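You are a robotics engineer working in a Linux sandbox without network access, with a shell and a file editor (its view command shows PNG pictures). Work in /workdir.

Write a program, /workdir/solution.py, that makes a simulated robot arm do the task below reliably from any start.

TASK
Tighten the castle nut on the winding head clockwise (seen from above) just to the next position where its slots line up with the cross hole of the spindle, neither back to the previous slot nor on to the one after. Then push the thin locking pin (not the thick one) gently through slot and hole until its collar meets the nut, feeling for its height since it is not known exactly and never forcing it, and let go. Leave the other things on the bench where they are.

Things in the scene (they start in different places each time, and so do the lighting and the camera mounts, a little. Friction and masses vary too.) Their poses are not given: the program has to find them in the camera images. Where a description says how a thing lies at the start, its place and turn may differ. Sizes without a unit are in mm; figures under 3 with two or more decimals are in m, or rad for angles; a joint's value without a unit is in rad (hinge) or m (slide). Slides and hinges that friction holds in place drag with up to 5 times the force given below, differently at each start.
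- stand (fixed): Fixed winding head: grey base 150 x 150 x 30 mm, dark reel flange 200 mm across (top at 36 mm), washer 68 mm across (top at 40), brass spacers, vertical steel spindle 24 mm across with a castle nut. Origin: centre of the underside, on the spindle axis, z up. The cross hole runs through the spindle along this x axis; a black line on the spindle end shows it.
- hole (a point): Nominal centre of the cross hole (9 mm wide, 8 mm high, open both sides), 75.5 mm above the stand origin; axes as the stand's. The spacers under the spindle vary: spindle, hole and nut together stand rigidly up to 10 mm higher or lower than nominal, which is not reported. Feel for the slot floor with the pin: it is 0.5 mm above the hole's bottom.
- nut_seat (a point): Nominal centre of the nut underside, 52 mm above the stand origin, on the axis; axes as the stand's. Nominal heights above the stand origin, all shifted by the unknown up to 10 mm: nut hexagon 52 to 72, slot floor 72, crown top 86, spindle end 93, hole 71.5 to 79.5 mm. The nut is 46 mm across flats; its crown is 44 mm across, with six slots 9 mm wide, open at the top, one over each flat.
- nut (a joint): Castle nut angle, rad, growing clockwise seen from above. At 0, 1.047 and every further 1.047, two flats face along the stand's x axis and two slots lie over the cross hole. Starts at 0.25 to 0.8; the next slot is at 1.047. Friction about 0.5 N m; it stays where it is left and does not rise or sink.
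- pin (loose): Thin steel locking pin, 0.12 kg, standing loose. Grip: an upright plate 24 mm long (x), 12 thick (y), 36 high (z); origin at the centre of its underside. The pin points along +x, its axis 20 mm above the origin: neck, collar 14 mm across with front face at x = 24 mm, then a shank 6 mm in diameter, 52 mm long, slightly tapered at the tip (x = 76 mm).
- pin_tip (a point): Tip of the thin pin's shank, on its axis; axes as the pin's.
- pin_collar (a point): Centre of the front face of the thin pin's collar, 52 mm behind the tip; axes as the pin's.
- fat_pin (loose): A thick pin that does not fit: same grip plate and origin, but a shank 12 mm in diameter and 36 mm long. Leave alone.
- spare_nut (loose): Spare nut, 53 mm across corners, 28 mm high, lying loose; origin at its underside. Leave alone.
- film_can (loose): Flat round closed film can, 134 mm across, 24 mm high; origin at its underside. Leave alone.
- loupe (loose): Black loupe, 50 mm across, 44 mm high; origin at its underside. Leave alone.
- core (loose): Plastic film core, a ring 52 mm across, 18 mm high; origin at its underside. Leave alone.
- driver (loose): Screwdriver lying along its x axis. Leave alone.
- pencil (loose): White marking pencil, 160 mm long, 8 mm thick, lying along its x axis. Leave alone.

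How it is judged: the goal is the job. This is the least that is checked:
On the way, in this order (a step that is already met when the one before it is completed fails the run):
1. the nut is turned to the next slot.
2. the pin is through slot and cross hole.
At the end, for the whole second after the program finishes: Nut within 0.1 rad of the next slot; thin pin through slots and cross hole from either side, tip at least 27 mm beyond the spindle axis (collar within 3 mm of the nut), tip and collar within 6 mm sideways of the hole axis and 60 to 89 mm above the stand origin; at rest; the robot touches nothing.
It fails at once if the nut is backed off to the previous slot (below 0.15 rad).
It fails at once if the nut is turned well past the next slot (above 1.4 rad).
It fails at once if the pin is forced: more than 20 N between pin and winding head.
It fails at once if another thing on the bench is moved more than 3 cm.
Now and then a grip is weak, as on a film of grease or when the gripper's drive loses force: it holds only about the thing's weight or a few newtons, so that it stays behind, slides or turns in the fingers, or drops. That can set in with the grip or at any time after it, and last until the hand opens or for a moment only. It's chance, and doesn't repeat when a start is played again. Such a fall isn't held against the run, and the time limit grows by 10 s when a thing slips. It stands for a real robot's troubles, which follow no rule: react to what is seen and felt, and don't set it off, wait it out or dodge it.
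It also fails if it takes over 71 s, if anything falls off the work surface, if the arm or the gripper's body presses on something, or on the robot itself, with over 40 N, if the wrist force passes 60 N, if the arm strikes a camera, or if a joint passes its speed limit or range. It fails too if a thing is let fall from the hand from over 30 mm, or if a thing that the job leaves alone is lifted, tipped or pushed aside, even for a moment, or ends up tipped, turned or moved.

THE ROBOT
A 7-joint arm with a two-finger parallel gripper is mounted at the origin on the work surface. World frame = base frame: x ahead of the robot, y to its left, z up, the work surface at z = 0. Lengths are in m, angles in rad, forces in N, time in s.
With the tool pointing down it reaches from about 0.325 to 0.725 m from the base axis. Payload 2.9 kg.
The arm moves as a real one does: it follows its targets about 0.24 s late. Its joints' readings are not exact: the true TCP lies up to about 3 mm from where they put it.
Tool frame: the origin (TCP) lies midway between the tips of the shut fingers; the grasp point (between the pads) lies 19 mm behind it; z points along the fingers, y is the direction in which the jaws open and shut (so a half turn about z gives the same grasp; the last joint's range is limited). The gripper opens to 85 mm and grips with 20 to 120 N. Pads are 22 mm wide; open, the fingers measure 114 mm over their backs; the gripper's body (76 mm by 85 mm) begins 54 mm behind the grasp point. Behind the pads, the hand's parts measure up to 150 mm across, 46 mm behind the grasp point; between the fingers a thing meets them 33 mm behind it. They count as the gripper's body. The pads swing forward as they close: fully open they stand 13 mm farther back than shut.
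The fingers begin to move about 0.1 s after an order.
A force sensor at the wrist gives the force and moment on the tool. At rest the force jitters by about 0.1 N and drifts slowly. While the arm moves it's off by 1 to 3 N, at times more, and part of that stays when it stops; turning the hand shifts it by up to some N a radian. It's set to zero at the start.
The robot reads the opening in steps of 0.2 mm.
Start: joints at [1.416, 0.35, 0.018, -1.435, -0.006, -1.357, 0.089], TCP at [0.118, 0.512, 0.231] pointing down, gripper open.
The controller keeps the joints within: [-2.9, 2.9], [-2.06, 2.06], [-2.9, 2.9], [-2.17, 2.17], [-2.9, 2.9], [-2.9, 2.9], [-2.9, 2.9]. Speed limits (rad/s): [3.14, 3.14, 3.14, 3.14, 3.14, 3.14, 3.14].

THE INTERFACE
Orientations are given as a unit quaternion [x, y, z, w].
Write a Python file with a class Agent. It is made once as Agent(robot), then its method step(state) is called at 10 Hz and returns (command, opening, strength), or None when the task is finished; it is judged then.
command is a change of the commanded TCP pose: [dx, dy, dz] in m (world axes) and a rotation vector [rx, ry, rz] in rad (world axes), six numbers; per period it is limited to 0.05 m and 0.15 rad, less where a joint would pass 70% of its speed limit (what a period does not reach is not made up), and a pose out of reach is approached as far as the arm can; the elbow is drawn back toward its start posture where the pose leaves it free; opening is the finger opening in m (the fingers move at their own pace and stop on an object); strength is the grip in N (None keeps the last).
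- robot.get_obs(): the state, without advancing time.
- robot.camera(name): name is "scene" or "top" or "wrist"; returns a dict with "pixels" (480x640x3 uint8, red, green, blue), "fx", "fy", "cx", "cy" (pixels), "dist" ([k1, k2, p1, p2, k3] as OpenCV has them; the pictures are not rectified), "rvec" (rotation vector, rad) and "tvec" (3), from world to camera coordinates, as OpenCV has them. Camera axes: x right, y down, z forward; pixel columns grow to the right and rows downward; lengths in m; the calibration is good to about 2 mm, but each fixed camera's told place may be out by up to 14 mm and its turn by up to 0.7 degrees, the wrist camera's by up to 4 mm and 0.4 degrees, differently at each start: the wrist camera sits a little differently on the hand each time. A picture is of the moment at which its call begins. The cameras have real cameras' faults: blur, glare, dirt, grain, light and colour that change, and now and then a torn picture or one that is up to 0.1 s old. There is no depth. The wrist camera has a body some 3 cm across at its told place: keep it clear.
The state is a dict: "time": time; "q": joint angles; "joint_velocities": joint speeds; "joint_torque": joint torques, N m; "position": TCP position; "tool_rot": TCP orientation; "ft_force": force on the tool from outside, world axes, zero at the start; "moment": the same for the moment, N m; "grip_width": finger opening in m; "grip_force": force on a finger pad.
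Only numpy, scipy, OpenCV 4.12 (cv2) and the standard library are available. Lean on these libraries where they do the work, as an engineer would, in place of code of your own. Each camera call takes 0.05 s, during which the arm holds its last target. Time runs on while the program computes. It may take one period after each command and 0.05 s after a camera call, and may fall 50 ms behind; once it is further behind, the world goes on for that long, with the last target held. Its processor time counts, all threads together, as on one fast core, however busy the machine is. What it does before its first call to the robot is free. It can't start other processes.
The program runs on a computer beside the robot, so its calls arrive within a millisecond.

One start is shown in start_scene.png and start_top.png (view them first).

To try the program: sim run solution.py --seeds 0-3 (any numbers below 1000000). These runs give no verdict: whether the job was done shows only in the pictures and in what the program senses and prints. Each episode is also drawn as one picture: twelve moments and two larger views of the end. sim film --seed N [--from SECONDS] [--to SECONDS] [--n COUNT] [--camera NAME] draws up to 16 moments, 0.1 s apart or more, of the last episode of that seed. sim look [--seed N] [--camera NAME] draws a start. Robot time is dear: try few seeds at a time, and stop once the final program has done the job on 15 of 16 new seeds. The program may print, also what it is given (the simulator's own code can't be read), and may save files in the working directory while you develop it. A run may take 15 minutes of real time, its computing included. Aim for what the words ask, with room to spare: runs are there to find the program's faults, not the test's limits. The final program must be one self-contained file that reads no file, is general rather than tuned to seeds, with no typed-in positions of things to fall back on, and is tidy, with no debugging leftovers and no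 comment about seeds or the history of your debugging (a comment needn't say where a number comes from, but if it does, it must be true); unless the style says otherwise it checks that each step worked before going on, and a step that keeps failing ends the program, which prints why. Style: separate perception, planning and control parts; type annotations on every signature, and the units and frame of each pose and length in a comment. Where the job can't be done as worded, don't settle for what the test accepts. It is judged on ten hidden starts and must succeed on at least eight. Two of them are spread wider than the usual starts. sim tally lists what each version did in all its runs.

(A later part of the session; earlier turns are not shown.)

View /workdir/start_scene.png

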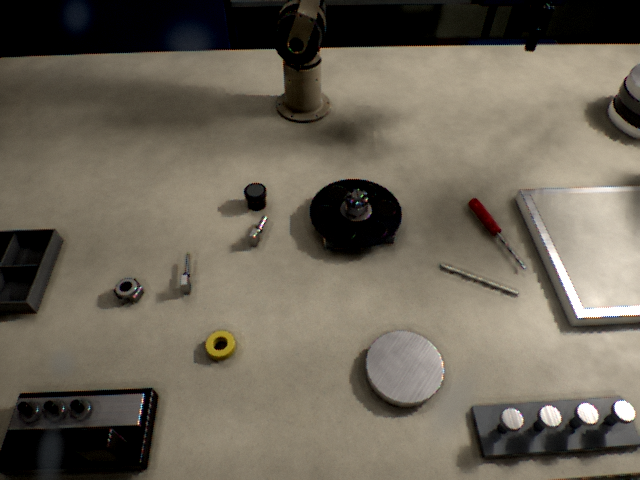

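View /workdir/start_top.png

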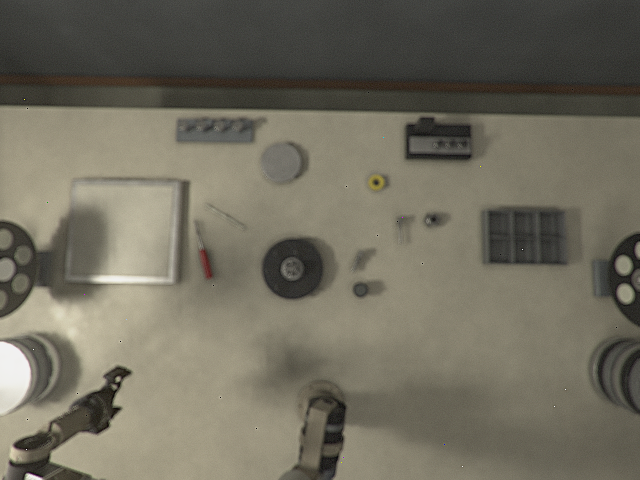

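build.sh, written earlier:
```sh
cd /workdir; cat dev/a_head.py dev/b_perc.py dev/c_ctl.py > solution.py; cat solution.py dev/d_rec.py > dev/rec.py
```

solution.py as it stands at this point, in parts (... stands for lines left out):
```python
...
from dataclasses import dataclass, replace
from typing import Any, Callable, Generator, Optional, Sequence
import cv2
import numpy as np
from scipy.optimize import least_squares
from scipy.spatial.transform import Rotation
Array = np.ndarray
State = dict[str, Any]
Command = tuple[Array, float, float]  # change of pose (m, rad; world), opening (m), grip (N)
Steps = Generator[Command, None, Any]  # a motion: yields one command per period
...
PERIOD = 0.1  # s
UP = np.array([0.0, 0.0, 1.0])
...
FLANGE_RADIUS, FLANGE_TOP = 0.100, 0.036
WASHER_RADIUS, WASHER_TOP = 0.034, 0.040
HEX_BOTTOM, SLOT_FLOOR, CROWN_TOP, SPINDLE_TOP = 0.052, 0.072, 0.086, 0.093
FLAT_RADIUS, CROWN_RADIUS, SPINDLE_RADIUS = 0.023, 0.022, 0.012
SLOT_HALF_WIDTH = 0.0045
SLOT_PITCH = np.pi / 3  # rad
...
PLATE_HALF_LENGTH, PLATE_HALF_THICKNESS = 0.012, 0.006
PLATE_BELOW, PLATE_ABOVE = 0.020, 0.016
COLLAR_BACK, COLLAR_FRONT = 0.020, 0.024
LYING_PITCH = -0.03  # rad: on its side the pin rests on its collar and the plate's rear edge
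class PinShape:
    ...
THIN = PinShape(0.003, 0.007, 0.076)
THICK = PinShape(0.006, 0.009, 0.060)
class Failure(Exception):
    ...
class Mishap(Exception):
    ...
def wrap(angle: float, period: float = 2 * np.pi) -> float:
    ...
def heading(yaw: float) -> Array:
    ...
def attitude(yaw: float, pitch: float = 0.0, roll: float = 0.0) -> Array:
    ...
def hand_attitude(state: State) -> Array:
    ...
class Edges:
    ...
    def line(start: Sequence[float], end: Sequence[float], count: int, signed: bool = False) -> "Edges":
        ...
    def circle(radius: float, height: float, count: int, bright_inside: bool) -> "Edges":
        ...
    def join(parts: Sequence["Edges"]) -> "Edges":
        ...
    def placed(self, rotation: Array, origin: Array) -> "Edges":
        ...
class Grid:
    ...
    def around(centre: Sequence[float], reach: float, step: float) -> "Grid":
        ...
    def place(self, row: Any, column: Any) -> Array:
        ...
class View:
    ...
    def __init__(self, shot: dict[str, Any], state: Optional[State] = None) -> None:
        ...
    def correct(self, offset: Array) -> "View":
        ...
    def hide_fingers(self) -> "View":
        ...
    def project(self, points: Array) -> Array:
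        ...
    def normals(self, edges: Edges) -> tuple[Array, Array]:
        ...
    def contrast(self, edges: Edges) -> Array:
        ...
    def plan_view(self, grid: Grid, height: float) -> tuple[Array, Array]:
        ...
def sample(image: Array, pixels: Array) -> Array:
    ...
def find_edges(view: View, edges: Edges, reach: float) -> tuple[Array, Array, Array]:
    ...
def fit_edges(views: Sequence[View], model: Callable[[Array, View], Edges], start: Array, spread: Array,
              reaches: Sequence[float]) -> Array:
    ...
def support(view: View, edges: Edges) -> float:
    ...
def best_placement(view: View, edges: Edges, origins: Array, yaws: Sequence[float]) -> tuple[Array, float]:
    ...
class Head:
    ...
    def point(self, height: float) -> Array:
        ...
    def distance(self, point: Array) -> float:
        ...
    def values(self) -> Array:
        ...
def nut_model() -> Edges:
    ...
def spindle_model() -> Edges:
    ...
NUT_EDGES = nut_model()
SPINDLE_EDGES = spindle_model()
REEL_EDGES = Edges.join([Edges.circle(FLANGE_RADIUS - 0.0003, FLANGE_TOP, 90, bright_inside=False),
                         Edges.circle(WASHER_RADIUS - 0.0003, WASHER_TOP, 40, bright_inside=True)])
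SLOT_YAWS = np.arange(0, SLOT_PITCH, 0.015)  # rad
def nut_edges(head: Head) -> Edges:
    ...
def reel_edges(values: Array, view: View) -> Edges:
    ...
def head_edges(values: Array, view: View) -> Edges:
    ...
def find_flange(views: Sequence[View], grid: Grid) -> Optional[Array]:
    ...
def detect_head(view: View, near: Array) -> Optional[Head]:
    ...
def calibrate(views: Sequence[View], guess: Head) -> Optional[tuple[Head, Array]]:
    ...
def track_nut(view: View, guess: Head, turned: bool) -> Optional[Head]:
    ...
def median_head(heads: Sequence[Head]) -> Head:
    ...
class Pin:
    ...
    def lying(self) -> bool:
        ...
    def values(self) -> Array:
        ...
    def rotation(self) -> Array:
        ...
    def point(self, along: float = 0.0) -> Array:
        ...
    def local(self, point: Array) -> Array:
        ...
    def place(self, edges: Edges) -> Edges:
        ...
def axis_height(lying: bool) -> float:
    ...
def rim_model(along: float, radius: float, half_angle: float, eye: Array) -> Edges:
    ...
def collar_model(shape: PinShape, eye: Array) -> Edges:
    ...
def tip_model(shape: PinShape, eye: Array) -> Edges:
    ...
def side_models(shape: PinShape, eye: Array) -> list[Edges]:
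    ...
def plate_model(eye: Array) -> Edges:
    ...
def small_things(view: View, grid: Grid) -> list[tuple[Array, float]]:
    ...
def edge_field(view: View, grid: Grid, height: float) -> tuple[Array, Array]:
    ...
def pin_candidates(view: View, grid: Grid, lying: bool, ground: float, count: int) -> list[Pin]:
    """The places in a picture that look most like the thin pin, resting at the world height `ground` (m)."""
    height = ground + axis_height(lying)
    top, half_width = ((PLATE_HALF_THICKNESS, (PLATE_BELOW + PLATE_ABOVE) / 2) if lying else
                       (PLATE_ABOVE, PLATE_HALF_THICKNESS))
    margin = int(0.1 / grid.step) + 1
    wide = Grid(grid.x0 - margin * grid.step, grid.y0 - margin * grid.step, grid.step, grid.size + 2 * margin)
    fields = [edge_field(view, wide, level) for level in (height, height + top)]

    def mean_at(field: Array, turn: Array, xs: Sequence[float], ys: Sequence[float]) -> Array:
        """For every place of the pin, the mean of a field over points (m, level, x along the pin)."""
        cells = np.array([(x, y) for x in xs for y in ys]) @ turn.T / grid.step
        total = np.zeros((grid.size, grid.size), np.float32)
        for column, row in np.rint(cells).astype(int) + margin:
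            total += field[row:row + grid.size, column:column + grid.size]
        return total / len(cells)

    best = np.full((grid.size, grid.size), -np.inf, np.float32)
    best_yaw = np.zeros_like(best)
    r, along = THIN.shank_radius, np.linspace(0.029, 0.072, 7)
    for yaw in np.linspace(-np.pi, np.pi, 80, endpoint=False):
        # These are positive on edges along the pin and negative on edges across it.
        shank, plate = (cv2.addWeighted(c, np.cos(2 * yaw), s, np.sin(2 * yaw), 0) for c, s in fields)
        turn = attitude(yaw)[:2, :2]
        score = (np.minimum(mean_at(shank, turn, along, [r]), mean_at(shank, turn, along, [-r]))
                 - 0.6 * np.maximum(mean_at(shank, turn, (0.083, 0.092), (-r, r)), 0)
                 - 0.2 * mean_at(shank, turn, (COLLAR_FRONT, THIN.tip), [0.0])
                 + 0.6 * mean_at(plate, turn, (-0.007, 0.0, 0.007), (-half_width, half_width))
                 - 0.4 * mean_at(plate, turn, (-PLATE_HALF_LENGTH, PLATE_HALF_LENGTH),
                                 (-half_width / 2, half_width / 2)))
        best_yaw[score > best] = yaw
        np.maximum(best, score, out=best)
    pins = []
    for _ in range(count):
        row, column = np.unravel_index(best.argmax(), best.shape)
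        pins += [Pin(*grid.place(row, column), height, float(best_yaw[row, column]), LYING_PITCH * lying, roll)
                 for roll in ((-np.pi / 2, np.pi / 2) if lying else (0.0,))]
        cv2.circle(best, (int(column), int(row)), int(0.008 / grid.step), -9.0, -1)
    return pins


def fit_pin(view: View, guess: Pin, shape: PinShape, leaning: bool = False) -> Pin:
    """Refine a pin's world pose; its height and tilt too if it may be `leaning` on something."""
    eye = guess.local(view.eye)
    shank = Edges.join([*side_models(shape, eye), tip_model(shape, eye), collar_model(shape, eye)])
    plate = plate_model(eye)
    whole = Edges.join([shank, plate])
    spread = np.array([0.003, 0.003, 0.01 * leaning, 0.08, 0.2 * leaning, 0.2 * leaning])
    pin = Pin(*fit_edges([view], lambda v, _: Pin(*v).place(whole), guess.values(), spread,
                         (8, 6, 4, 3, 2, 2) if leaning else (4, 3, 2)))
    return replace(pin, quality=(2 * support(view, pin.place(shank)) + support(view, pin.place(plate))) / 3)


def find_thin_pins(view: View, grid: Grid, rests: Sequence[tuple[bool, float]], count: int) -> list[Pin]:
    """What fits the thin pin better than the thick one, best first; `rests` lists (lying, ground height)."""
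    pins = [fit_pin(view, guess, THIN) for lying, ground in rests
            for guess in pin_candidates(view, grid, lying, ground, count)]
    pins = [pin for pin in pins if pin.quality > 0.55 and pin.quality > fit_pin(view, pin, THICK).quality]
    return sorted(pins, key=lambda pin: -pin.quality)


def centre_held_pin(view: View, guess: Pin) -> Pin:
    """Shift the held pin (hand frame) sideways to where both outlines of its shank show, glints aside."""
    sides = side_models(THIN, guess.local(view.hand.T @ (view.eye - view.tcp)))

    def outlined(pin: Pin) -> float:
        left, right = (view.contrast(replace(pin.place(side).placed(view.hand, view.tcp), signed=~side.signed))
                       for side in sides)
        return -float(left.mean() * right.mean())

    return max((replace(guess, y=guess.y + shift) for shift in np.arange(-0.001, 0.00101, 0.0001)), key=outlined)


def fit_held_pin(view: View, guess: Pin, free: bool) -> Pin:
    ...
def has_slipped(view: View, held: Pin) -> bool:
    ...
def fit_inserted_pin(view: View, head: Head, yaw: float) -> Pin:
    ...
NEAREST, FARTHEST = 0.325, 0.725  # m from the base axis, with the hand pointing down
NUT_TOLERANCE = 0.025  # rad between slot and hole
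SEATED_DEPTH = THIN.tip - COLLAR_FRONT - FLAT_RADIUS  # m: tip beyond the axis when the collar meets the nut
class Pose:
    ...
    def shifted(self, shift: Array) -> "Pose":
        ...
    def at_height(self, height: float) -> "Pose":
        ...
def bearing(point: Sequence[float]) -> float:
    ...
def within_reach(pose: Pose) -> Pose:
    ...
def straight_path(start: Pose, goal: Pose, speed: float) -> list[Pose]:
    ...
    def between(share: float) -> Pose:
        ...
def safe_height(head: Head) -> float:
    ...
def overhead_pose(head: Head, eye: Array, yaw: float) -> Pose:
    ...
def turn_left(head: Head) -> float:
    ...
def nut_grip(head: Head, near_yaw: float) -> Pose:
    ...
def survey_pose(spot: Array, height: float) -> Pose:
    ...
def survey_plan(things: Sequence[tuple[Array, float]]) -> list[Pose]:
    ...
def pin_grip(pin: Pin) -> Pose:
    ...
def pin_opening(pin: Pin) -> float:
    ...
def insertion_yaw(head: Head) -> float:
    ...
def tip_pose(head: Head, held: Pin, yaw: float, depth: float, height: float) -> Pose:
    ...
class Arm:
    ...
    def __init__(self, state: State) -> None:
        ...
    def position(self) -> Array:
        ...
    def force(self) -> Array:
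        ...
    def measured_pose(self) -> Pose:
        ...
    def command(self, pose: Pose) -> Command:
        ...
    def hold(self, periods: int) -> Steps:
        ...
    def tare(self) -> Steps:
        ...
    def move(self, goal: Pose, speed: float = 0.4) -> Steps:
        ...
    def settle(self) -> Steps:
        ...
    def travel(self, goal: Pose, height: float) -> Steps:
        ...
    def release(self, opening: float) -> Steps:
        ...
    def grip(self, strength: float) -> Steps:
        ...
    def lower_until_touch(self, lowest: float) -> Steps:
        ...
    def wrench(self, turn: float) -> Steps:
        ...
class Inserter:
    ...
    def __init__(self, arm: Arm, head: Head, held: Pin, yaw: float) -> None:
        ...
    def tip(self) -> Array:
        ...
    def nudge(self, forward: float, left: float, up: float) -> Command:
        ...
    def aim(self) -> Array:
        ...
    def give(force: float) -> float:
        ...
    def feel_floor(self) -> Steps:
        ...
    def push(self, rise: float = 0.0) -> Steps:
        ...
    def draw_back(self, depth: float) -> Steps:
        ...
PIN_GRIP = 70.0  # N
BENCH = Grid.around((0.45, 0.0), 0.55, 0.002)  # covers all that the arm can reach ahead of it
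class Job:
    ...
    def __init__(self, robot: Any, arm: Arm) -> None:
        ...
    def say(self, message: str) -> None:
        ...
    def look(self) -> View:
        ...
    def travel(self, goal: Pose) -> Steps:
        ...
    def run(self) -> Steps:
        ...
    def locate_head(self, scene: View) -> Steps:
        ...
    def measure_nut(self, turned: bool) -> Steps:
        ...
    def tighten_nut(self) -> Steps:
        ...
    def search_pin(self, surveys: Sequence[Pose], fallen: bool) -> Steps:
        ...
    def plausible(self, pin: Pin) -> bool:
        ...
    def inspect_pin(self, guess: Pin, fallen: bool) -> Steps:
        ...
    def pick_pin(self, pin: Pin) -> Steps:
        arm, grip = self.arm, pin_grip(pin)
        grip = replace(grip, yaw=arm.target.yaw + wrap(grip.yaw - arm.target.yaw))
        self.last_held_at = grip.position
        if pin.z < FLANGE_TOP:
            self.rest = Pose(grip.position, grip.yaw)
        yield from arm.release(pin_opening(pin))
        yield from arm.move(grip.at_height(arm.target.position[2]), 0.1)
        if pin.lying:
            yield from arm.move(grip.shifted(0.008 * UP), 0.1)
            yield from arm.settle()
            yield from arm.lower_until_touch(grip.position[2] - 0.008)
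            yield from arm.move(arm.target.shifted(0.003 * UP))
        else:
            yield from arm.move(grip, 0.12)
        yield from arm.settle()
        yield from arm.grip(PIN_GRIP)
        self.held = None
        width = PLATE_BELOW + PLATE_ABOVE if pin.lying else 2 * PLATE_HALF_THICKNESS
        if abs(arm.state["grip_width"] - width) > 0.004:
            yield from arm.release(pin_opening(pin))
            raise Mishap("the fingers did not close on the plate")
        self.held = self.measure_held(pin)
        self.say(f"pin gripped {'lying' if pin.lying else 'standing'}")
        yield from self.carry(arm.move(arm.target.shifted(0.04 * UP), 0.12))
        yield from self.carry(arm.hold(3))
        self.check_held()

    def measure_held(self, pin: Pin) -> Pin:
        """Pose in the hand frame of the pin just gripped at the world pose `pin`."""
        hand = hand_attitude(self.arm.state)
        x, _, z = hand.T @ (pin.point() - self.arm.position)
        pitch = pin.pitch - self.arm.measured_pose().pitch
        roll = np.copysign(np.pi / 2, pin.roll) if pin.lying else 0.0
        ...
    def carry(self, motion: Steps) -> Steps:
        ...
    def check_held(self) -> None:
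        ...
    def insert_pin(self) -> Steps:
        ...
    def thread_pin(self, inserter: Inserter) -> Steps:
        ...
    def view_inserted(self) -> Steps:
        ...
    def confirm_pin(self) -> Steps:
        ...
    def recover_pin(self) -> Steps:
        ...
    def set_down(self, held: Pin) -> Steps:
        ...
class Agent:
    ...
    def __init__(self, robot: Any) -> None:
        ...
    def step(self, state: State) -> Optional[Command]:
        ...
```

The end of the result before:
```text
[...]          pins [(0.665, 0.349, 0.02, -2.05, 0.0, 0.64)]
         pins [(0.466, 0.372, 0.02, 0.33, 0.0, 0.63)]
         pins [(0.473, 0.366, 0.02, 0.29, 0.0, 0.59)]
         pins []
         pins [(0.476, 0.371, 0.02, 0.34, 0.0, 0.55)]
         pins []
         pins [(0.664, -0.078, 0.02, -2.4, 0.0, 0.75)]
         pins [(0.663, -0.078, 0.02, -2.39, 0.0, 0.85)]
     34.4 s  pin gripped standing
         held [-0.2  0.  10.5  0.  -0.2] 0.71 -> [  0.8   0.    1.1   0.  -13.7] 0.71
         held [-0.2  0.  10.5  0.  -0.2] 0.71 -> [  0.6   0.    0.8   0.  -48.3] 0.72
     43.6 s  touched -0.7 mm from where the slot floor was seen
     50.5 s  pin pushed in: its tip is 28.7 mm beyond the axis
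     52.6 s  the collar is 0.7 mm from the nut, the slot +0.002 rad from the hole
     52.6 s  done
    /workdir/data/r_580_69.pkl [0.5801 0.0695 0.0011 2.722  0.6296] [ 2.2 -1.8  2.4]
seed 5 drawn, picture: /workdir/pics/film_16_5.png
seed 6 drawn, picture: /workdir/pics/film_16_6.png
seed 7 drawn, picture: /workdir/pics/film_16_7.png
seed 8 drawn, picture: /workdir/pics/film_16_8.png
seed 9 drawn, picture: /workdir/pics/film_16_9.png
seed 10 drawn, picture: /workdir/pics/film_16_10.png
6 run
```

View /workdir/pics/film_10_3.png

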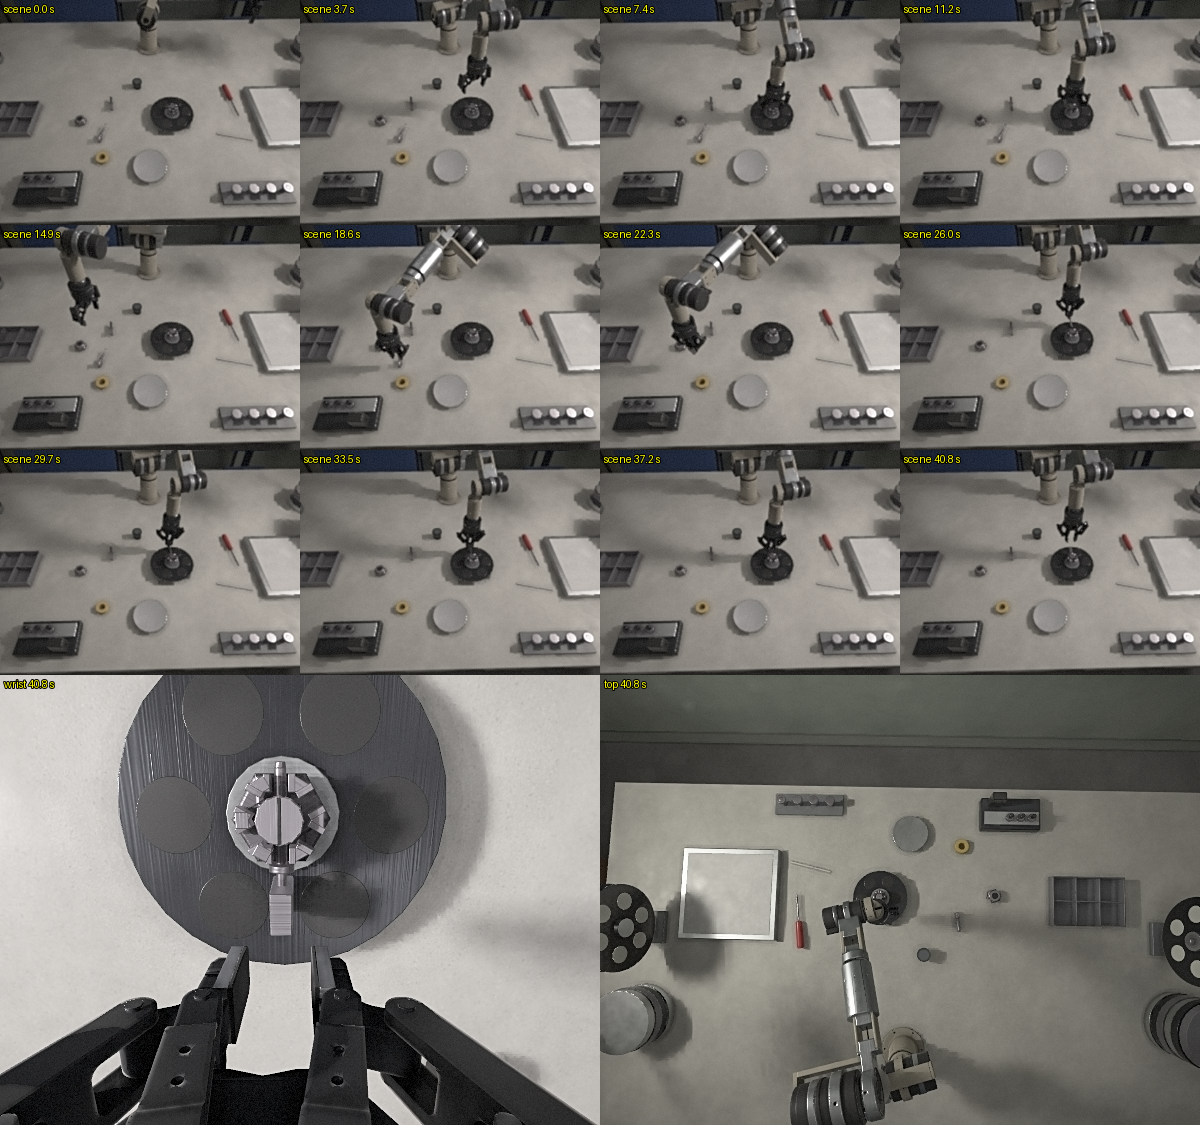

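```bash
cd /workdir; cat > dev/lib.py <<'E'
import sys,pickle,glob,time
sys.path.insert(0,'/workdir')
from solution import *
np.set_printoptions(precision=3,suppress=True,linewidth=200,legacy='1.25')
def load(f):
    pics,log,h,off=pickle.load(open(f,'rb')); return pics,log,Head(*h),off
def mont(ims,n,name='dev/m.png'):
    ims=list(ims)
    while len(ims)%n: ims.append(ims[0]*0)
    cv2.imwrite(name,np.vstack([np.hstack(ims[i:i+n]) for i in range(0,len(ims),n)]))
E
cat > dev/t5.py <<'E'
exec(open('/workdir/dev/lib.py').read())
ims=[]
for f in ['566_207','631_165','649_69','580_69']:
    pics,log,h,off=load(f'data/r_{f}.pkl')
    im=pics[0][1]['pixels'][...,::-1].copy(); v=View(pics[0][1])
    for p,w in small_things(v,BENCH):
        a=v.project(np.r_[p,0.02]).astype(int); cv2.circle(im,a,3,(0,0,255)); cv2.putText(im,'%.3f'%w,a+[8,0],0,0.4,(0,255,255))
    ims.append(im); ims+=[c['pixels'][...,::-1] for t,c,s in pics if 'search' in t][:2]
mont(ims,3)
E
python3 dev/t5.py
```

View /workdir/dev/m.png

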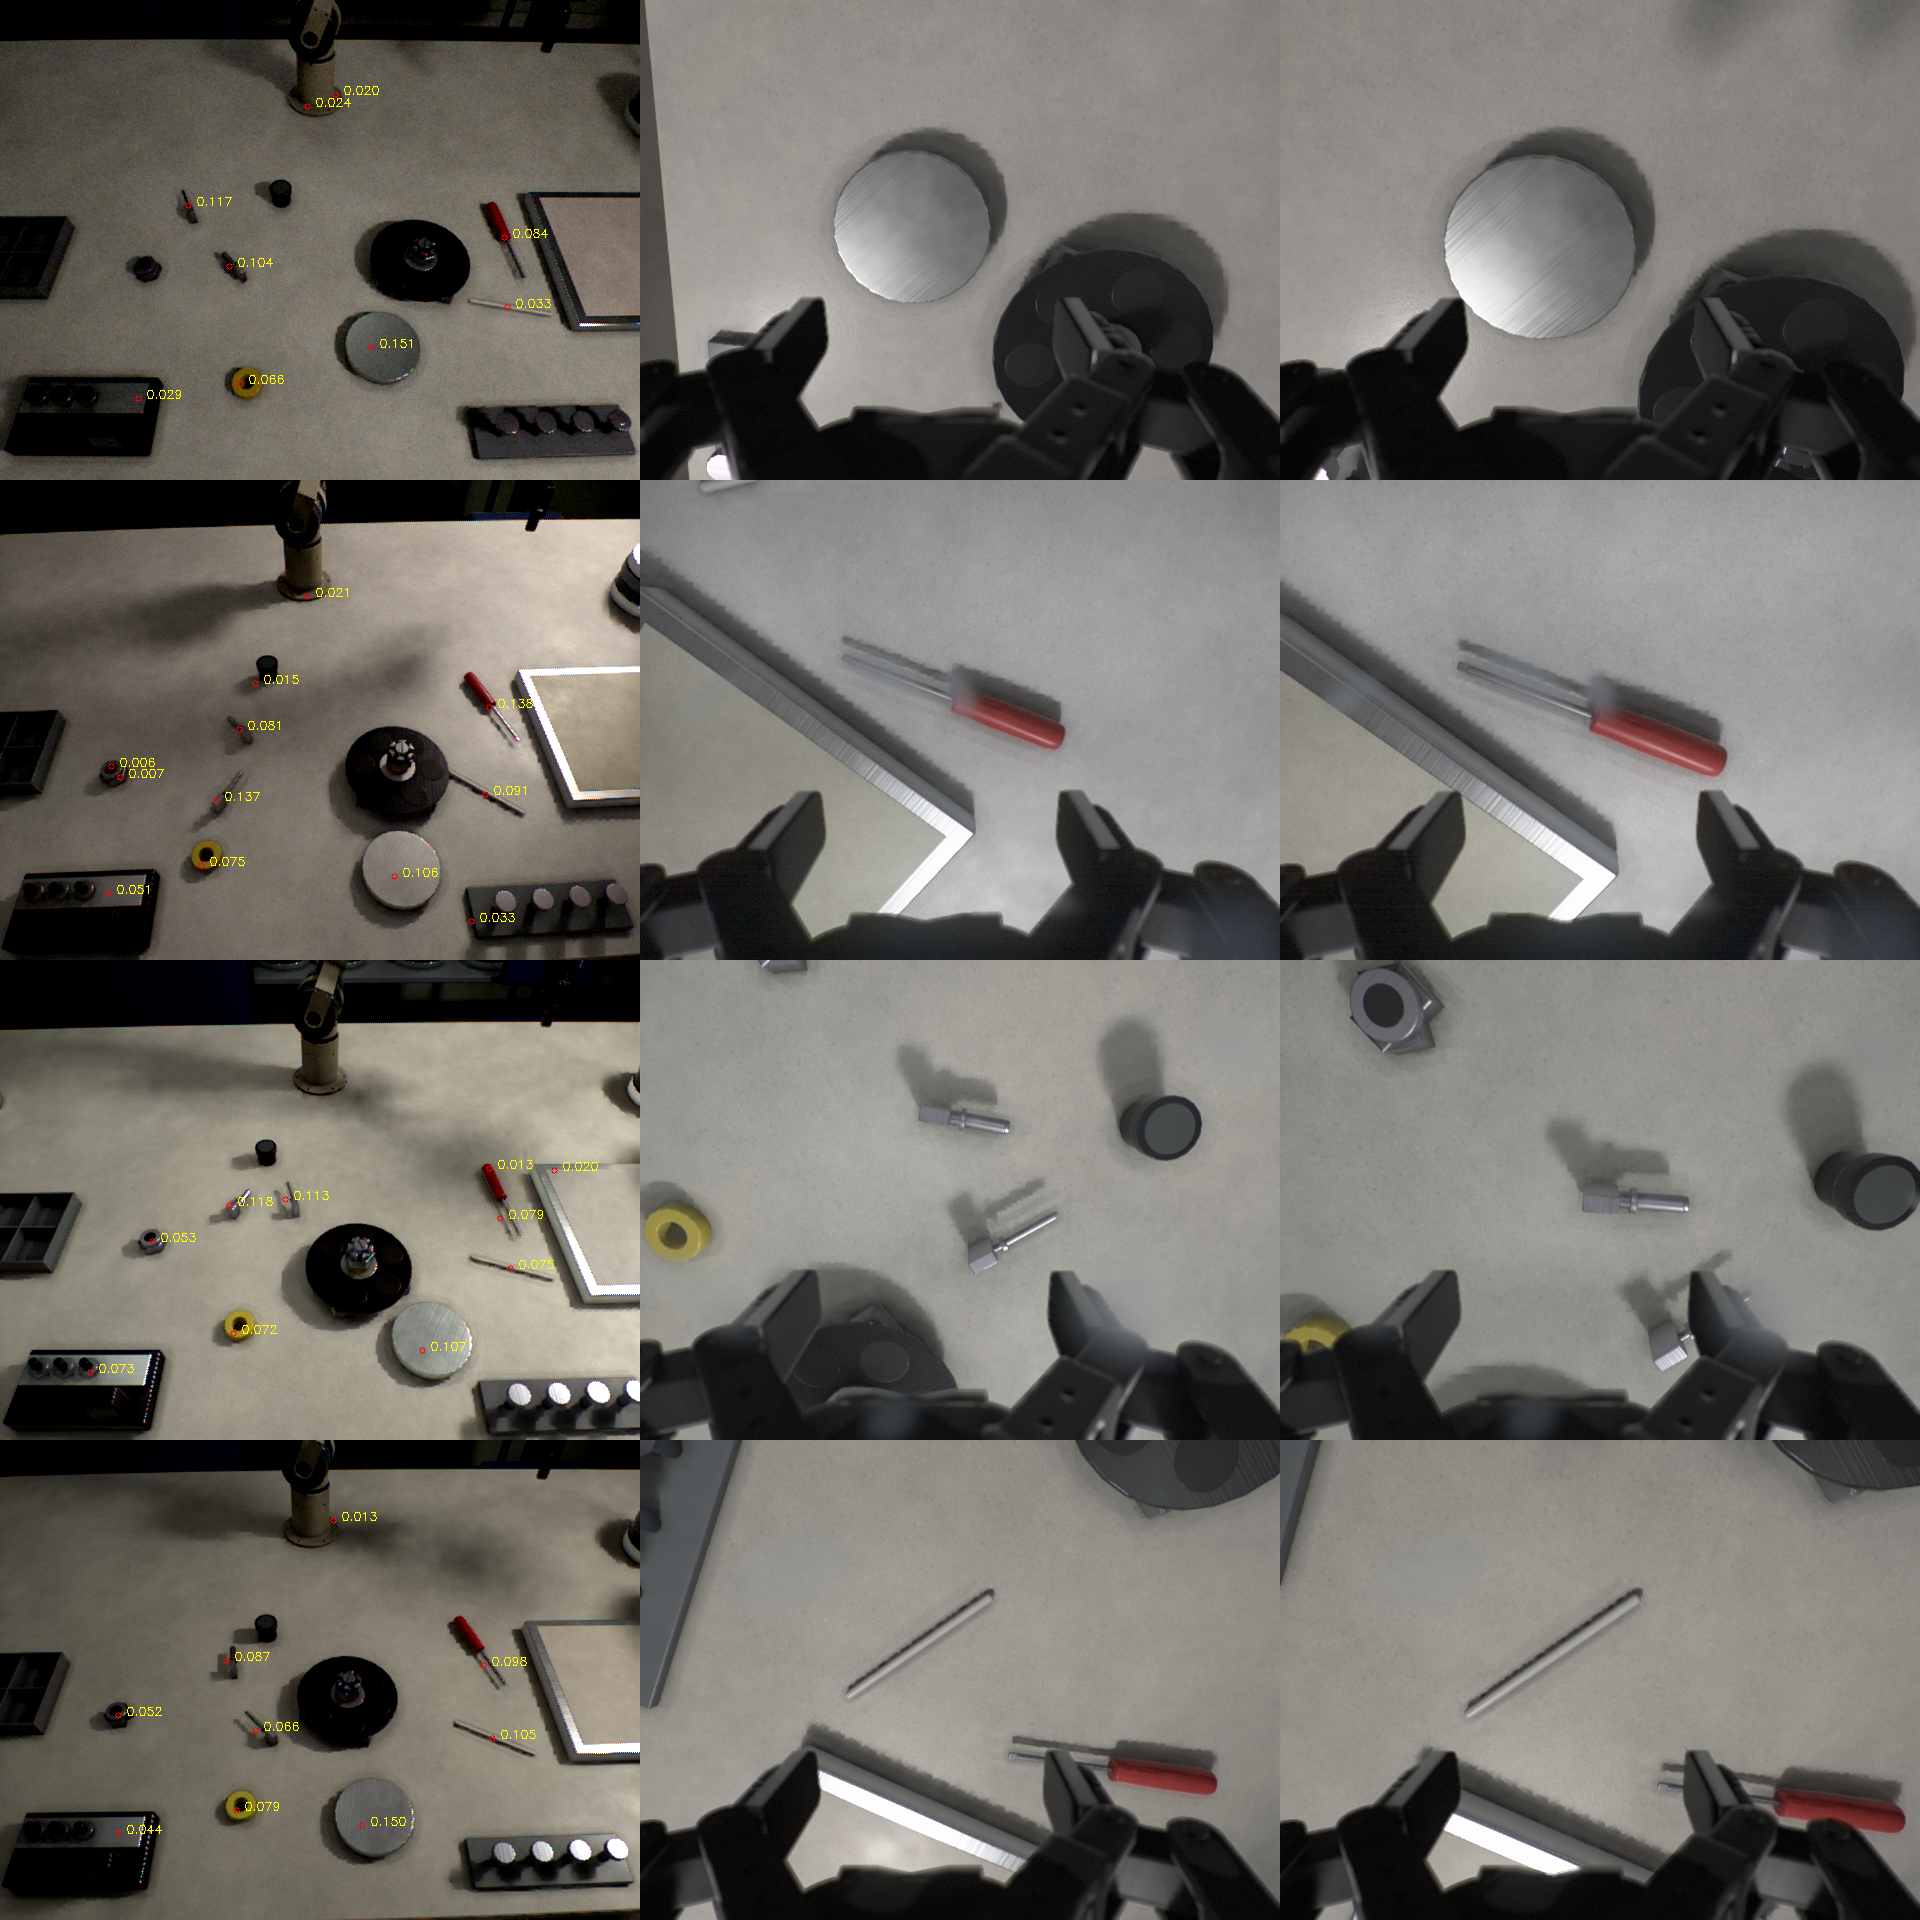

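```bash
cd /workdir; cat > dev/t6.py <<'E'
exec(open('/workdir/dev/lib.py').read())
for f in sorted(glob.glob('data/r_*')):
    pics,log,h,off=load(f); print(f)
    g=[(c,s) for t,c,s in pics if 'measure_held' in t]; true=g[0][1]['position'][:2]
    for t,c,s in pics:
        if 'search' in t or 'inspect' in t:
            v=View(c,s).correct(off); 
            if 'search' in t: grid=Grid.around(v.tcp+0.015*v.hand[:,0],0.2,0.00125); n=8
            else: grid=Grid.around(v.tcp,0.02,0.00075); n=2
            out=[]
            for k,cd in enumerate(pin_candidates(v,grid,False,0,n)):
                p=fit_pin(v,cd,THIN); eye=p.local(v.eye)
                parts=[*side_models(THIN,eye),tip_model(THIN,eye),collar_model(THIN,eye),plate_model(eye)]
                ok=np.linalg.norm(p.point()[:2]-true)<0.006
                if ok or p.quality>0.5: print('  ',t[6:12],k,'TRUE ' if ok else '     ','c %.2f q %.2f thick %.2f'%(cd.quality if cd.quality else 0,p.quality,fit_pin(v,p,THICK).quality),np.array([support(v,p.place(e)) for e in parts]).round(2),v.project(p.point()).round())
E
python3 dev/t6.py
```

```text
data/r_545_99.pkl
   search 0       c 0.00 q 0.54 thick 0.43 [0.49 0.98 0.17 0.57 0.32] [148. 308.]
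   search 2 TRUE  c 0.00 q 0.70 thick 0.56 [0.44 0.95 0.95 0.66 0.69] [215. 267.]
   inspec 0 TRUE  c 0.00 q 0.72 thick 0.34 [0.38 0.97 0.81 0.7  0.77] [301. 271.]
data/r_563_231.pkl
   search 0 TRUE  c 0.00 q 0.81 thick 0.63 [0.96 0.95 0.92 0.71 0.65] [217. 219.]
   search 1       c 0.00 q 0.62 thick 0.64 [0.51 0.61 0.52 0.82 0.63] [329. 244.]
   search 5       c 0.00 q 0.52 thick 0.32 [0.68 0.79 0.9  0.2  0.29] [274. 427.]
   search 7       c 0.00 q 0.63 thick 0.52 [0.88 0.9  0.15 0.45 0.48] [223. 215.]
   inspec 0 TRUE  c 0.00 q 0.74 thick 0.37 [0.58 0.96 0.8  0.75 0.68] [302. 273.]
   inspec 1       c 0.00 q 0.51 thick 0.26 [0.46 0.81 0.12 0.09 0.62] [302. 253.]
data/r_566_207.pkl
   search 4       c 0.00 q 0.50 thick 0.39 [0.61 0.74 0.65 0.14 0.28] [156. 291.]
   search 6       c 0.00 q 0.53 thick 0.43 [0.62 0.57 0.39 0.5  0.51] [147. 316.]
   search 7       c 0.00 q 0.53 thick 0.35 [0.51 0.71 0.94 0.42 0.33] [140. 373.]
   search 1       c 0.00 q 0.51 thick 0.44 [0.71 0.79 0.98 0.18 0.25] [264. 415.]
   search 0 TRUE  c 0.00 q 0.83 thick 0.45 [0.95 0.92 0.95 0.61 0.78] [301. 259.]
   search 6       c 0.00 q 0.51 thick 0.34 [0.96 0.19 0.34 0.53 0.56] [460. 351.]
   inspec 0 TRUE  c 0.00 q 0.85 thick 0.48 [0.96 0.86 0.94 0.67 0.85] [307. 265.]
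   inspec 1       c 0.00 q 0.60 thick 0.32 [0.85 0.83 0.17 0.11 0.64] [307. 245.]
data/r_580_69.pkl
   search 0       c 0.00 q 0.59 thick 0.39 [0.95 0.91 0.96 0.22 0.24] [454. 310.]
   search 5       c 0.00 q 0.50 thick 0.46 [0.98 0.32 0.59 0.35 0.35] [411. 398.]
   search 6       c 0.00 q 0.68 thick 0.45 [0.88 0.97 0.94 0.17 0.52] [276. 209.]
   inspec 0       c 0.00 q 0.61 thick 0.17 [0.91 0.91 0.91 0.17 0.36] [283. 281.]
   inspec 1       c 0.00 q 0.58 thick 0.48 [0.92 0.97 0.03 0.3  0.37] [274. 287.]
   inspec 0       c 0.00 q 0.59 thick 0.18 [0.88 0.96 0.93 0.16 0.26] [285. 282.]
   inspec 1       c 0.00 q 0.58 thick 0.53 [0.97 0.97 0.01 0.3  0.36] [274. 288.]
   inspec 0       c 0.00 q 0.59 thick 0.18 [0.92 0.96 0.92 0.11 0.26] [285. 282.]
   inspec 1       c 0.00 q 0.59 thick 0.52 [0.96 0.97 0.04 0.22 0.4 ] [274. 289.]
   search 0       c 0.00 q 0.65 thick 0.45 [0.88 0.88 0.93 0.09 0.54] [267. 221.]
   search 0       c 0.00 q 0.57 thick 0.29 [0.73 0.92 0.86 0.2  0.36] [355. 231.]
   search 1       c 0.00 q 0.54 thick 0.32 [0.94 0.85 0.14 0.21 0.31] [266. 202.]
   search 3       c 0.00 q 0.63 thick 0.56 [0.97 0.98 0.87 0.16 0.35] [354. 248.]
   search 4       c 0.00 q 0.50 thick 0.38 [0.91 0.85 0.8  0.12 0.13] [130.  39.]
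   search 6       c 0.00 q 0.60 thick 0.54 [0.96 0.98 0.79 0.1  0.31] [343. 245.]
   inspec 0       c 0.00 q 0.59 thick 0.57 [0.73 0.74 0.88 0.18 0.58] [311. 264.]
   inspec 0       c 0.00 q 0.56 thick 0.61 [0.71 0.65 0.86 0.16 0.51] [311. 265.]
   inspec 0       c 0.00 q 0.56 thick 0.63 [0.67 0.62 0.9  0.18 0.54] [312. 266.]
   search 0       c 0.00 q 0.54 thick 0.60 [0.4  0.7  0.07 0.7  0.55] [278. 230.]
   search 0 TRUE  c 0.00 q 0.83 thick 0.60 [0.88 0.96 0.94 0.74 0.74] [296. 246.]
   search 1       c 0.00 q 0.55 thick 0.43 [0.8  0.61 0.34 0.54 0.43] [424. 368.]
   search 2       c 0.00 q 0.52 thick 0.28 [0.81 0.45 0.02 0.62 0.4 ] [549. 376.]
   search 4       c 0.00 q 0.51 thick 0.35 [0.53 0.43 0.4  0.36 0.62] [136. 336.]
   inspec 0 TRUE  c 0.00 q 0.84 thick 0.37 [0.92 0.97 0.6  0.69 0.84] [302. 276.]
   inspec 1       c 0.00 q 0.54 thick 0.25 [0.76 0.78 0.02 0.14 0.53] [301. 249.]
data/r_615_130.pkl
   search 0 TRUE  c 0.00 q 0.78 thick 0.55 [0.98 0.91 0.83 0.79 0.55] [240. 167.]
   search 3       c 0.00 q 0.50 thick 0.39 [0.71 0.96 0.16 0.3  0.28] [151. 307.]
   inspec 0 TRUE  c 0.00 q 0.82 thick 0.37 [0.98 0.96 0.75 0.67 0.73] [307. 270.]
data/r_619_92.pkl
   search 0       c 0.00 q 0.53 thick 0.58 [0.61 0.56 0.05 0.58 0.54] [219. 192.]
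   search 2       c 0.00 q 0.57 thick 0.39 [0.88 0.65 0.94 0.42 0.31] [204. 200.]
   search 3       c 0.00 q 0.52 thick 0.39 [0.67 0.97 0.08 0.41 0.33] [149. 314.]
   search 6 TRUE  c 0.00 q 0.52 thick 0.41 [0.85 0.28 0.38 0.54 0.5 ] [345. 245.]
   inspec 0 TRUE  c 0.00 q 0.76 thick 0.35 [0.84 0.96 0.78 0.57 0.68] [304. 279.]
   inspec 1       c 0.00 q 0.50 thick 0.25 [0.72 0.77 0.01 0.09 0.49] [304. 252.]
data/r_631_165.pkl
   search 0       c 0.00 q 0.58 thick 0.38 [0.94 0.97 0.25 0.29 0.3 ] [147. 312.]
   search 5       c 0.00 q 0.52 thick 0.36 [0.98 0.62 0.42 0.4  0.22] [141. 328.]
   inspec 0       c 0.00 q 0.50 thick 0.39 [0.76 0.91 0.08 0.23 0.29] [275. 301.]
   inspec 1       c 0.00 q 0.52 thick 0.36 [0.96 0.94 0.12 0.26 0.2 ] [296. 309.]
   inspec 1       c 0.00 q 0.53 thick 0.34 [0.96 0.94 0.08 0.26 0.21] [295. 308.]
   inspec 1       c 0.00 q 0.54 thick 0.33 [0.96 0.94 0.08 0.29 0.23] [295. 310.]
   search 0 TRUE  c 0.00 q 0.75 thick 0.53 [0.89 0.94 0.73 0.74 0.53] [311. 226.]
   search 1       c 0.00 q 0.56 thick 0.51 [0.6  0.63 0.01 0.57 0.61] [546. 229.]
   inspec 0 TRUE  c 0.00 q 0.79 thick 0.43 [0.81 0.9  0.55 0.66 0.83] [305. 275.]
data/r_649_69.pkl
   search 0 TRUE  c 0.00 q 0.82 thick 0.67 [0.98 0.91 0.61 0.81 0.7 ] [342. 295.]
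   search 1       c 0.00 q 0.55 thick 0.73 [0.67 0.39 0.01 0.79 0.58] [295. 154.]
   search 3       c 0.00 q 0.51 thick 0.47 [0.91 0.86 0.02 0.37 0.2 ] [279. 151.]
   search 6       c 0.00 q 0.53 thick 0.56 [0.81 0.82 0.05 0.21 0.45] [351. 291.]
   search 0       c 0.00 q 0.60 thick 0.74 [0.75 0.65 0.01 0.73 0.55] [321. 239.]
   search 3       c 0.00 q 0.52 thick 0.46 [0.94 0.84 0.13 0.23 0.26] [305. 237.]
   search 1 TRUE  c 0.00 q 0.54 thick 0.58 [0.76 0.58 0.38 0.66 0.37] [307. 253.]
   search 4 TRUE  c 0.00 q 0.77 thick 0.65 [0.98 0.91 0.77 0.73 0.56] [311. 260.]
   inspec 0 TRUE  c 0.00 q 0.76 thick 0.31 [0.98 0.94 0.65 0.72 0.57] [299. 273.]
data/r_659_20.pkl
   search 0       c 0.00 q 0.51 thick 0.45 [0.71 0.42 0.91 0.39 0.38] [340. 183.]
   search 1       c 0.00 q 0.61 thick 0.82 [0.76 0.52 0.05 0.75 0.6 ] [241. 312.]
   search 2       c 0.00 q 0.51 thick 0.42 [0.48 0.64 0.24 0.51 0.46] [435. 358.]
   search 5 TRUE  c 0.00 q 0.82 thick 0.66 [0.92 0.92 0.95 0.83 0.66] [345. 195.]
   inspec 0 TRUE  c 0.00 q 0.80 thick 0.37 [0.94 0.96 0.73 0.71 0.68] [304. 271.]
```

```bash
cd /workdir; python3 - <<'E'
exec(open('dev/ed.py').read())
sub(B,"    best = np.full((grid.size","def centre_held_pin(",'''    best = np.full((grid.size, grid.size), -np.inf, np.float32)
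    best_yaw = np.zeros_like(best)
    r, along = THIN.shank_radius, np.linspace(0.031, 0.071, 6)
    slack = np.ones((2 * int(0.0013 / grid.step) + 1,) * 2, np.uint8)
    for yaw in np.linspace(-np.pi, np.pi, 110, endpoint=False):
        # These are positive on edges along the pin and negative on edges across it.
        shank, plate = (cv2.addWeighted(c, np.cos(2 * yaw), s, np.sin(2 * yaw), 0) for c, s in fields)
        shank_across = cv2.erode(shank, slack)
        turn = attitude(yaw)[:2, :2]
        score = (np.minimum(mean_at(shank, turn, along, [r]), mean_at(shank, turn, along, [-r]))
                 - 0.6 * np.maximum(mean_at(shank, turn, (0.083, 0.092), (-r, r)), 0)
                 - 0.3 * mean_at(shank_across, turn, [THIN.tip], [0.0])
                 - 0.3 * mean_at(shank_across, turn, (COLLAR_BACK, COLLAR_FRONT), (-0.005, 0.005))
                 + 0.5 * mean_at(cv2.dilate(plate, slack), turn, (-0.006, 0.006), (-half_width, half_width))
                 - 0.4 * mean_at(cv2.erode(plate, slack), turn, (-PLATE_HALF_LENGTH, PLATE_HALF_LENGTH), [0.0]))
        best_yaw[score > best] = yaw
        np.maximum(best, score, out=best)
    pins = []
    for _ in range(count):
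        row, column = np.unravel_index(best.argmax(), best.shape)
        pins += [Pin(*grid.place(row, column), height, float(best_yaw[row, column]), LYING_PITCH * lying, roll)
                 for roll in ((-np.pi / 2, np.pi / 2) if lying else (0.0,))]
        cv2.circle(best, (int(column), int(row)), int(0.006 / grid.step), -9.0, -1)
    return pins


def fit_pin(view: View, guess: Pin, shape: PinShape, leaning: bool = False) -> Pin:
    """Refine a pin's world pose; its height and tilt too if it may be `leaning` on something.

    The quality is high only if shank, tip, collar and plate all show, which no pencil or screwdriver does.
    """
    eye = guess.local(view.eye)
    parts = [Edges.join(side_models(shape, eye)), tip_model(shape, eye), collar_model(shape, eye), plate_model(eye)]
    whole = Edges.join(parts)
    origins = np.array([guess.point(along) for along in np.arange(-0.004, 0.0041, 0.0008)])
    origin = best_placement(view, whole.placed(guess.rotation(), np.zeros(3)), origins, [0.0])[0]
    spread = np.array([0.003, 0.003, 0.01 * leaning, 0.08, 0.2 * leaning, 0.2 * leaning])
    pin = Pin(*fit_edges([view], lambda v, _: Pin(*v).place(whole), np.r_[origin, guess.values()[3:]], spread,
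                         (8, 6, 4, 3, 2, 2) if leaning else (3, 2, 1.5)))
    sides, tip, collar, plate = (support(view, pin.place(part)) for part in parts)
    return replace(pin, quality=(sides * (0.2 + 0.8 * tip) * collar * plate) ** 0.25)


def find_thin_pins(view: View, grid: Grid, rests: Sequence[tuple[bool, float]], count: int) -> list[Pin]:
    """What fits the thin pin better than the thick one, best first; `rests` lists (lying, ground height)."""
    pins = [fit_pin(view, guess, THIN) for lying, ground in rests
            for guess in pin_candidates(view, grid, lying, ground, count)]
    pins = [pin for pin in pins if pin.quality > 0.56 and pin.quality > fit_pin(view, pin, THICK).quality]
    return sorted(pins, key=lambda pin: -pin.quality)


''')
E
sh dev/build.sh; cat > dev/t6.py <<'E'
exec(open('/workdir/dev/lib.py').read())
rng=np.random.default_rng(0)
for f in sorted(glob.glob('data/r_*')):
    pics,log,h,off=load(f); print(f)
    g=[(c,s) for t,c,s in pics if 'measure_held' in t]; true=g[0][1]['position'][:2]
    for t,c,s in pics:
        if 'search' in t or 'inspect' in t:
            v=View(c,s).correct(off); out=[]
            if 'search' in t: v.hide_fingers()
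            for rep in range(4):
                j=rng.uniform(-.002,.002,3)
                if 'search' in t: grid=Grid.around(v.tcp+0.04*v.hand[:,0]+j,0.2,0.00125); n=8
                else: grid=Grid.around(v.tcp+j,0.02,0.00075); n=2
                t0=time.time(); ps=[fit_pin(v,cd,THIN) for cd in pin_candidates(v,grid,False,0,n)]; t0=time.time()-t0
                ok=[np.linalg.norm(p.point()[:2]-true)<0.006 for p in ps]
                tr=[(k,round(p.quality,2),round(fit_pin(v,p,THICK).quality,2)) for k,p in enumerate(ps) if ok[k]][:1]
                fa=max([p for k,p in enumerate(ps) if not ok[k]],key=lambda p:p.quality,default=ps[0])
                out.append('%s F%.2f/%.2f'%(tr,fa.quality,fit_pin(v,fa,THICK).quality))
            print('  ',t[6:12],v.project(np.r_[true,0.02]).round(),*out,round(t0,2))
E
python3 dev/t6.py
for s in $(seq 16 35); do sim look --seed $s >/dev/null; done; ls pics | grep look | wc -l
```

```text
data/r_545_99.pkl
   search [214. 264.] [(0, 0.65, 0.36)] F0.47/0.64 [(0, 0.66, 0.36)] F0.48/0.64 [(0, 0.51, 0.36)] F0.48/0.63 [(0, 0.66, 0.37)] F0.49/0.63 0.24
   inspec [300. 272.] [(0, 0.78, 0.25)] F0.42/0.33 [(0, 0.77, 0.25)] F0.38/0.25 [(0, 0.8, 0.29)] F0.37/0.27 [(0, 0.78, 0.25)] F0.38/0.25 0.05
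data/r_563_231.pkl
   search [216. 217.] [(0, 0.8, 0.54)] F0.55/0.74 [(0, 0.79, 0.54)] F0.53/0.74 [(0, 0.8, 0.54)] F0.53/0.75 [(0, 0.8, 0.53)] F0.56/0.75 0.26
   inspec [300. 274.] [(0, 0.8, 0.3)] F0.80/0.30 [(0, 0.73, 0.32)] F0.73/0.32 [(0, 0.73, 0.32)] F0.73/0.32 [(0, 0.73, 0.32)] F0.73/0.32 0.05
data/r_566_207.pkl
   search [ 835. -329.] [] F0.39/0.20 [] F0.37/0.19 [] F0.39/0.21 [] F0.38/0.21 0.24
   search [1003. -480.] [] F0.33/0.20 [] F0.30/0.15 [] F0.34/0.18 [] F0.33/0.18 0.24
   search [299. 257.] [(0, 0.73, 0.36)] F0.37/0.28 [(0, 0.73, 0.37)] F0.38/0.28 [(0, 0.74, 0.38)] F0.36/0.27 [(0, 0.73, 0.36)] F0.38/0.24 0.25
   inspec [305. 265.] [(0, 0.83, 0.4)] F0.41/0.33 [(0, 0.83, 0.4)] F0.40/0.30 [(0, 0.84, 0.4)] F0.45/0.36 [(0, 0.83, 0.4)] F0.39/0.30 0.06
data/r_580_69.pkl
   search [ 597. -438.] [] F0.55/0.34 [] F0.56/0.34 [] F0.56/0.35 [] F0.56/0.36 0.28
   inspec [1246.  210.] [] F0.40/0.34 [] F0.35/0.39 [] F0.38/0.34 [] F0.39/0.33 0.06
   inspec [1244.  212.] [] F0.36/0.39 [] F0.43/0.34 [] F0.43/0.38 [] F0.43/0.39 0.06
   inspec [1243.  213.] [] F0.38/0.36 [] F0.42/0.16 [] F0.37/0.38 [] F0.33/0.40 0.06
   search [ 698. -640.] [] F0.47/0.35 [] F0.46/0.37 [] F0.46/0.35 [] F0.47/0.36 0.2
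   search [ 679. -992.] [] F0.50/0.46 [] F0.50/0.45 [] F0.52/0.44 [] F0.52/0.45 0.22
   inspec [1291.  190.] [] F0.46/0.17 [] F0.50/0.18 [] F0.47/0.18 [] F0.47/0.18 0.05
   inspec [1291.  191.] [] F0.47/0.17 [] F0.48/0.17 [] F0.48/0.17 [] F0.49/0.17 0.06
   inspec [1290.  192.] [] F0.47/0.20 [] F0.48/0.20 [] F0.49/0.18 [] F0.48/0.21 0.06
   search [126. 396.] [] F0.57/0.77 [] F0.57/0.76 [] F0.56/0.73 [] F0.55/0.77 0.21
   search [295. 245.] [(0, 0.7, 0.45)] F0.53/0.44 [(0, 0.62, 0.51)] F0.51/0.39 [(0, 0.7, 0.44)] F0.53/0.36 [(0, 0.81, 0.42)] F0.54/0.42 0.23
   inspec [300. 275.] [(0, 0.78, 0.3)] F0.78/0.30 [(0, 0.78, 0.29)] F0.78/0.29 [(0, 0.8, 0.3)] F0.80/0.30 [(0, 0.78, 0.3)] F0.78/0.30 0.05
data/r_615_130.pkl
   search [238. 165.] [(0, 0.78, 0.39)] F0.49/0.35 [(0, 0.77, 0.42)] F0.48/0.35 [(0, 0.8, 0.41)] F0.50/0.35 [(0, 0.78, 0.4)] F0.50/0.41 0.26
   inspec [306. 272.] [(0, 0.78, 0.3)] F0.29/0.16 [(0, 0.79, 0.31)] F0.33/0.17 [(0, 0.77, 0.29)] F0.33/0.18 [(0, 0.77, 0.31)] F0.32/0.18 0.06
data/r_619_92.pkl
   search [344. 242.] [(0, 0.54, 0.44)] F0.54/0.39 [(1, 0.73, 0.41)] F0.54/0.38 [(0, 0.54, 0.44)] F0.52/0.48 [(1, 0.72, 0.43)] F0.55/0.39 0.23
   inspec [302. 279.] [(0, 0.63, 0.3)] F0.32/0.16 [(0, 0.66, 0.28)] F0.34/0.21 [(0, 0.73, 0.28)] F0.33/0.21 [(0, 0.69, 0.31)] F0.30/0.21 0.06
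data/r_631_165.pkl
   search [  765. -1115.] [] F0.43/0.25 [] F0.42/0.23 [] F0.50/0.38 [] F0.42/0.27 0.17
   search [ 1001. -1759.] [] F0.31/0.33 [] F0.32/0.27 [] F0.34/0.34 [] F0.30/0.33 0.29
   inspec [-821.  379.] [] F0.38/0.29 [] F0.36/0.41 [] F0.39/0.28 [] F0.38/0.42 0.06
   inspec [-821.  379.] [] F0.49/0.31 [] F0.49/0.33 [] F0.49/0.30 [] F0.45/0.33 0.05
   inspec [-821.  379.] [] F0.48/0.32 [] F0.49/0.31 [] F0.48/0.31 [] F0.34/0.39 0.06
   search [312. 225.] [(0, 0.73, 0.48)] F0.47/0.60 [(0, 0.74, 0.48)] F0.46/0.60 [(0, 0.74, 0.47)] F0.46/0.60 [(0, 0.73, 0.48)] F0.47/0.60 0.26
   inspec [304. 275.] [(0, 0.73, 0.37)] F0.73/0.37 [(0, 0.71, 0.37)] F0.71/0.37 [(0, 0.71, 0.38)] F0.71/0.38 [(0, 0.73, 0.38)] F0.73/0.38 0.05
data/r_649_69.pkl
   search [341. 291.] [] F0.53/0.76 [] F0.53/0.76 [] F0.54/0.76 [] F0.53/0.77 0.2
   search [386. 381.] [] F0.49/0.76 [] F0.50/0.76 [] F0.49/0.76 [] F0.50/0.76 0.28
   search [308. 254.] [(0, 0.78, 0.36)] F0.48/0.72 [(0, 0.78, 0.37)] F0.48/0.71 [(0, 0.78, 0.32)] F0.51/0.36 [(0, 0.78, 0.37)] F0.45/0.38 0.26
   inspec [298. 273.] [(0, 0.72, 0.29)] F0.34/0.17 [(0, 0.7, 0.32)] F0.32/0.17 [(0, 0.71, 0.32)] F0.35/0.22 [(0, 0.72, 0.32)] F0.32/0.16 0.06
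data/r_659_20.pkl
   search [344. 193.] [(0, 0.83, 0.54)] F0.54/0.44 [(0, 0.83, 0.53)] F0.53/0.42 [(0, 0.84, 0.52)] F0.54/0.43 [(0, 0.83, 0.53)] F0.52/0.40 0.22
   inspec [303. 272.] [(0, 0.75, 0.3)] F0.37/0.31 [(0, 0.75, 0.3)] F0.21/0.26 [(0, 0.74, 0.3)] F0.21/0.27 [(0, 0.77, 0.29)] F0.35/0.30 0.05
48
```

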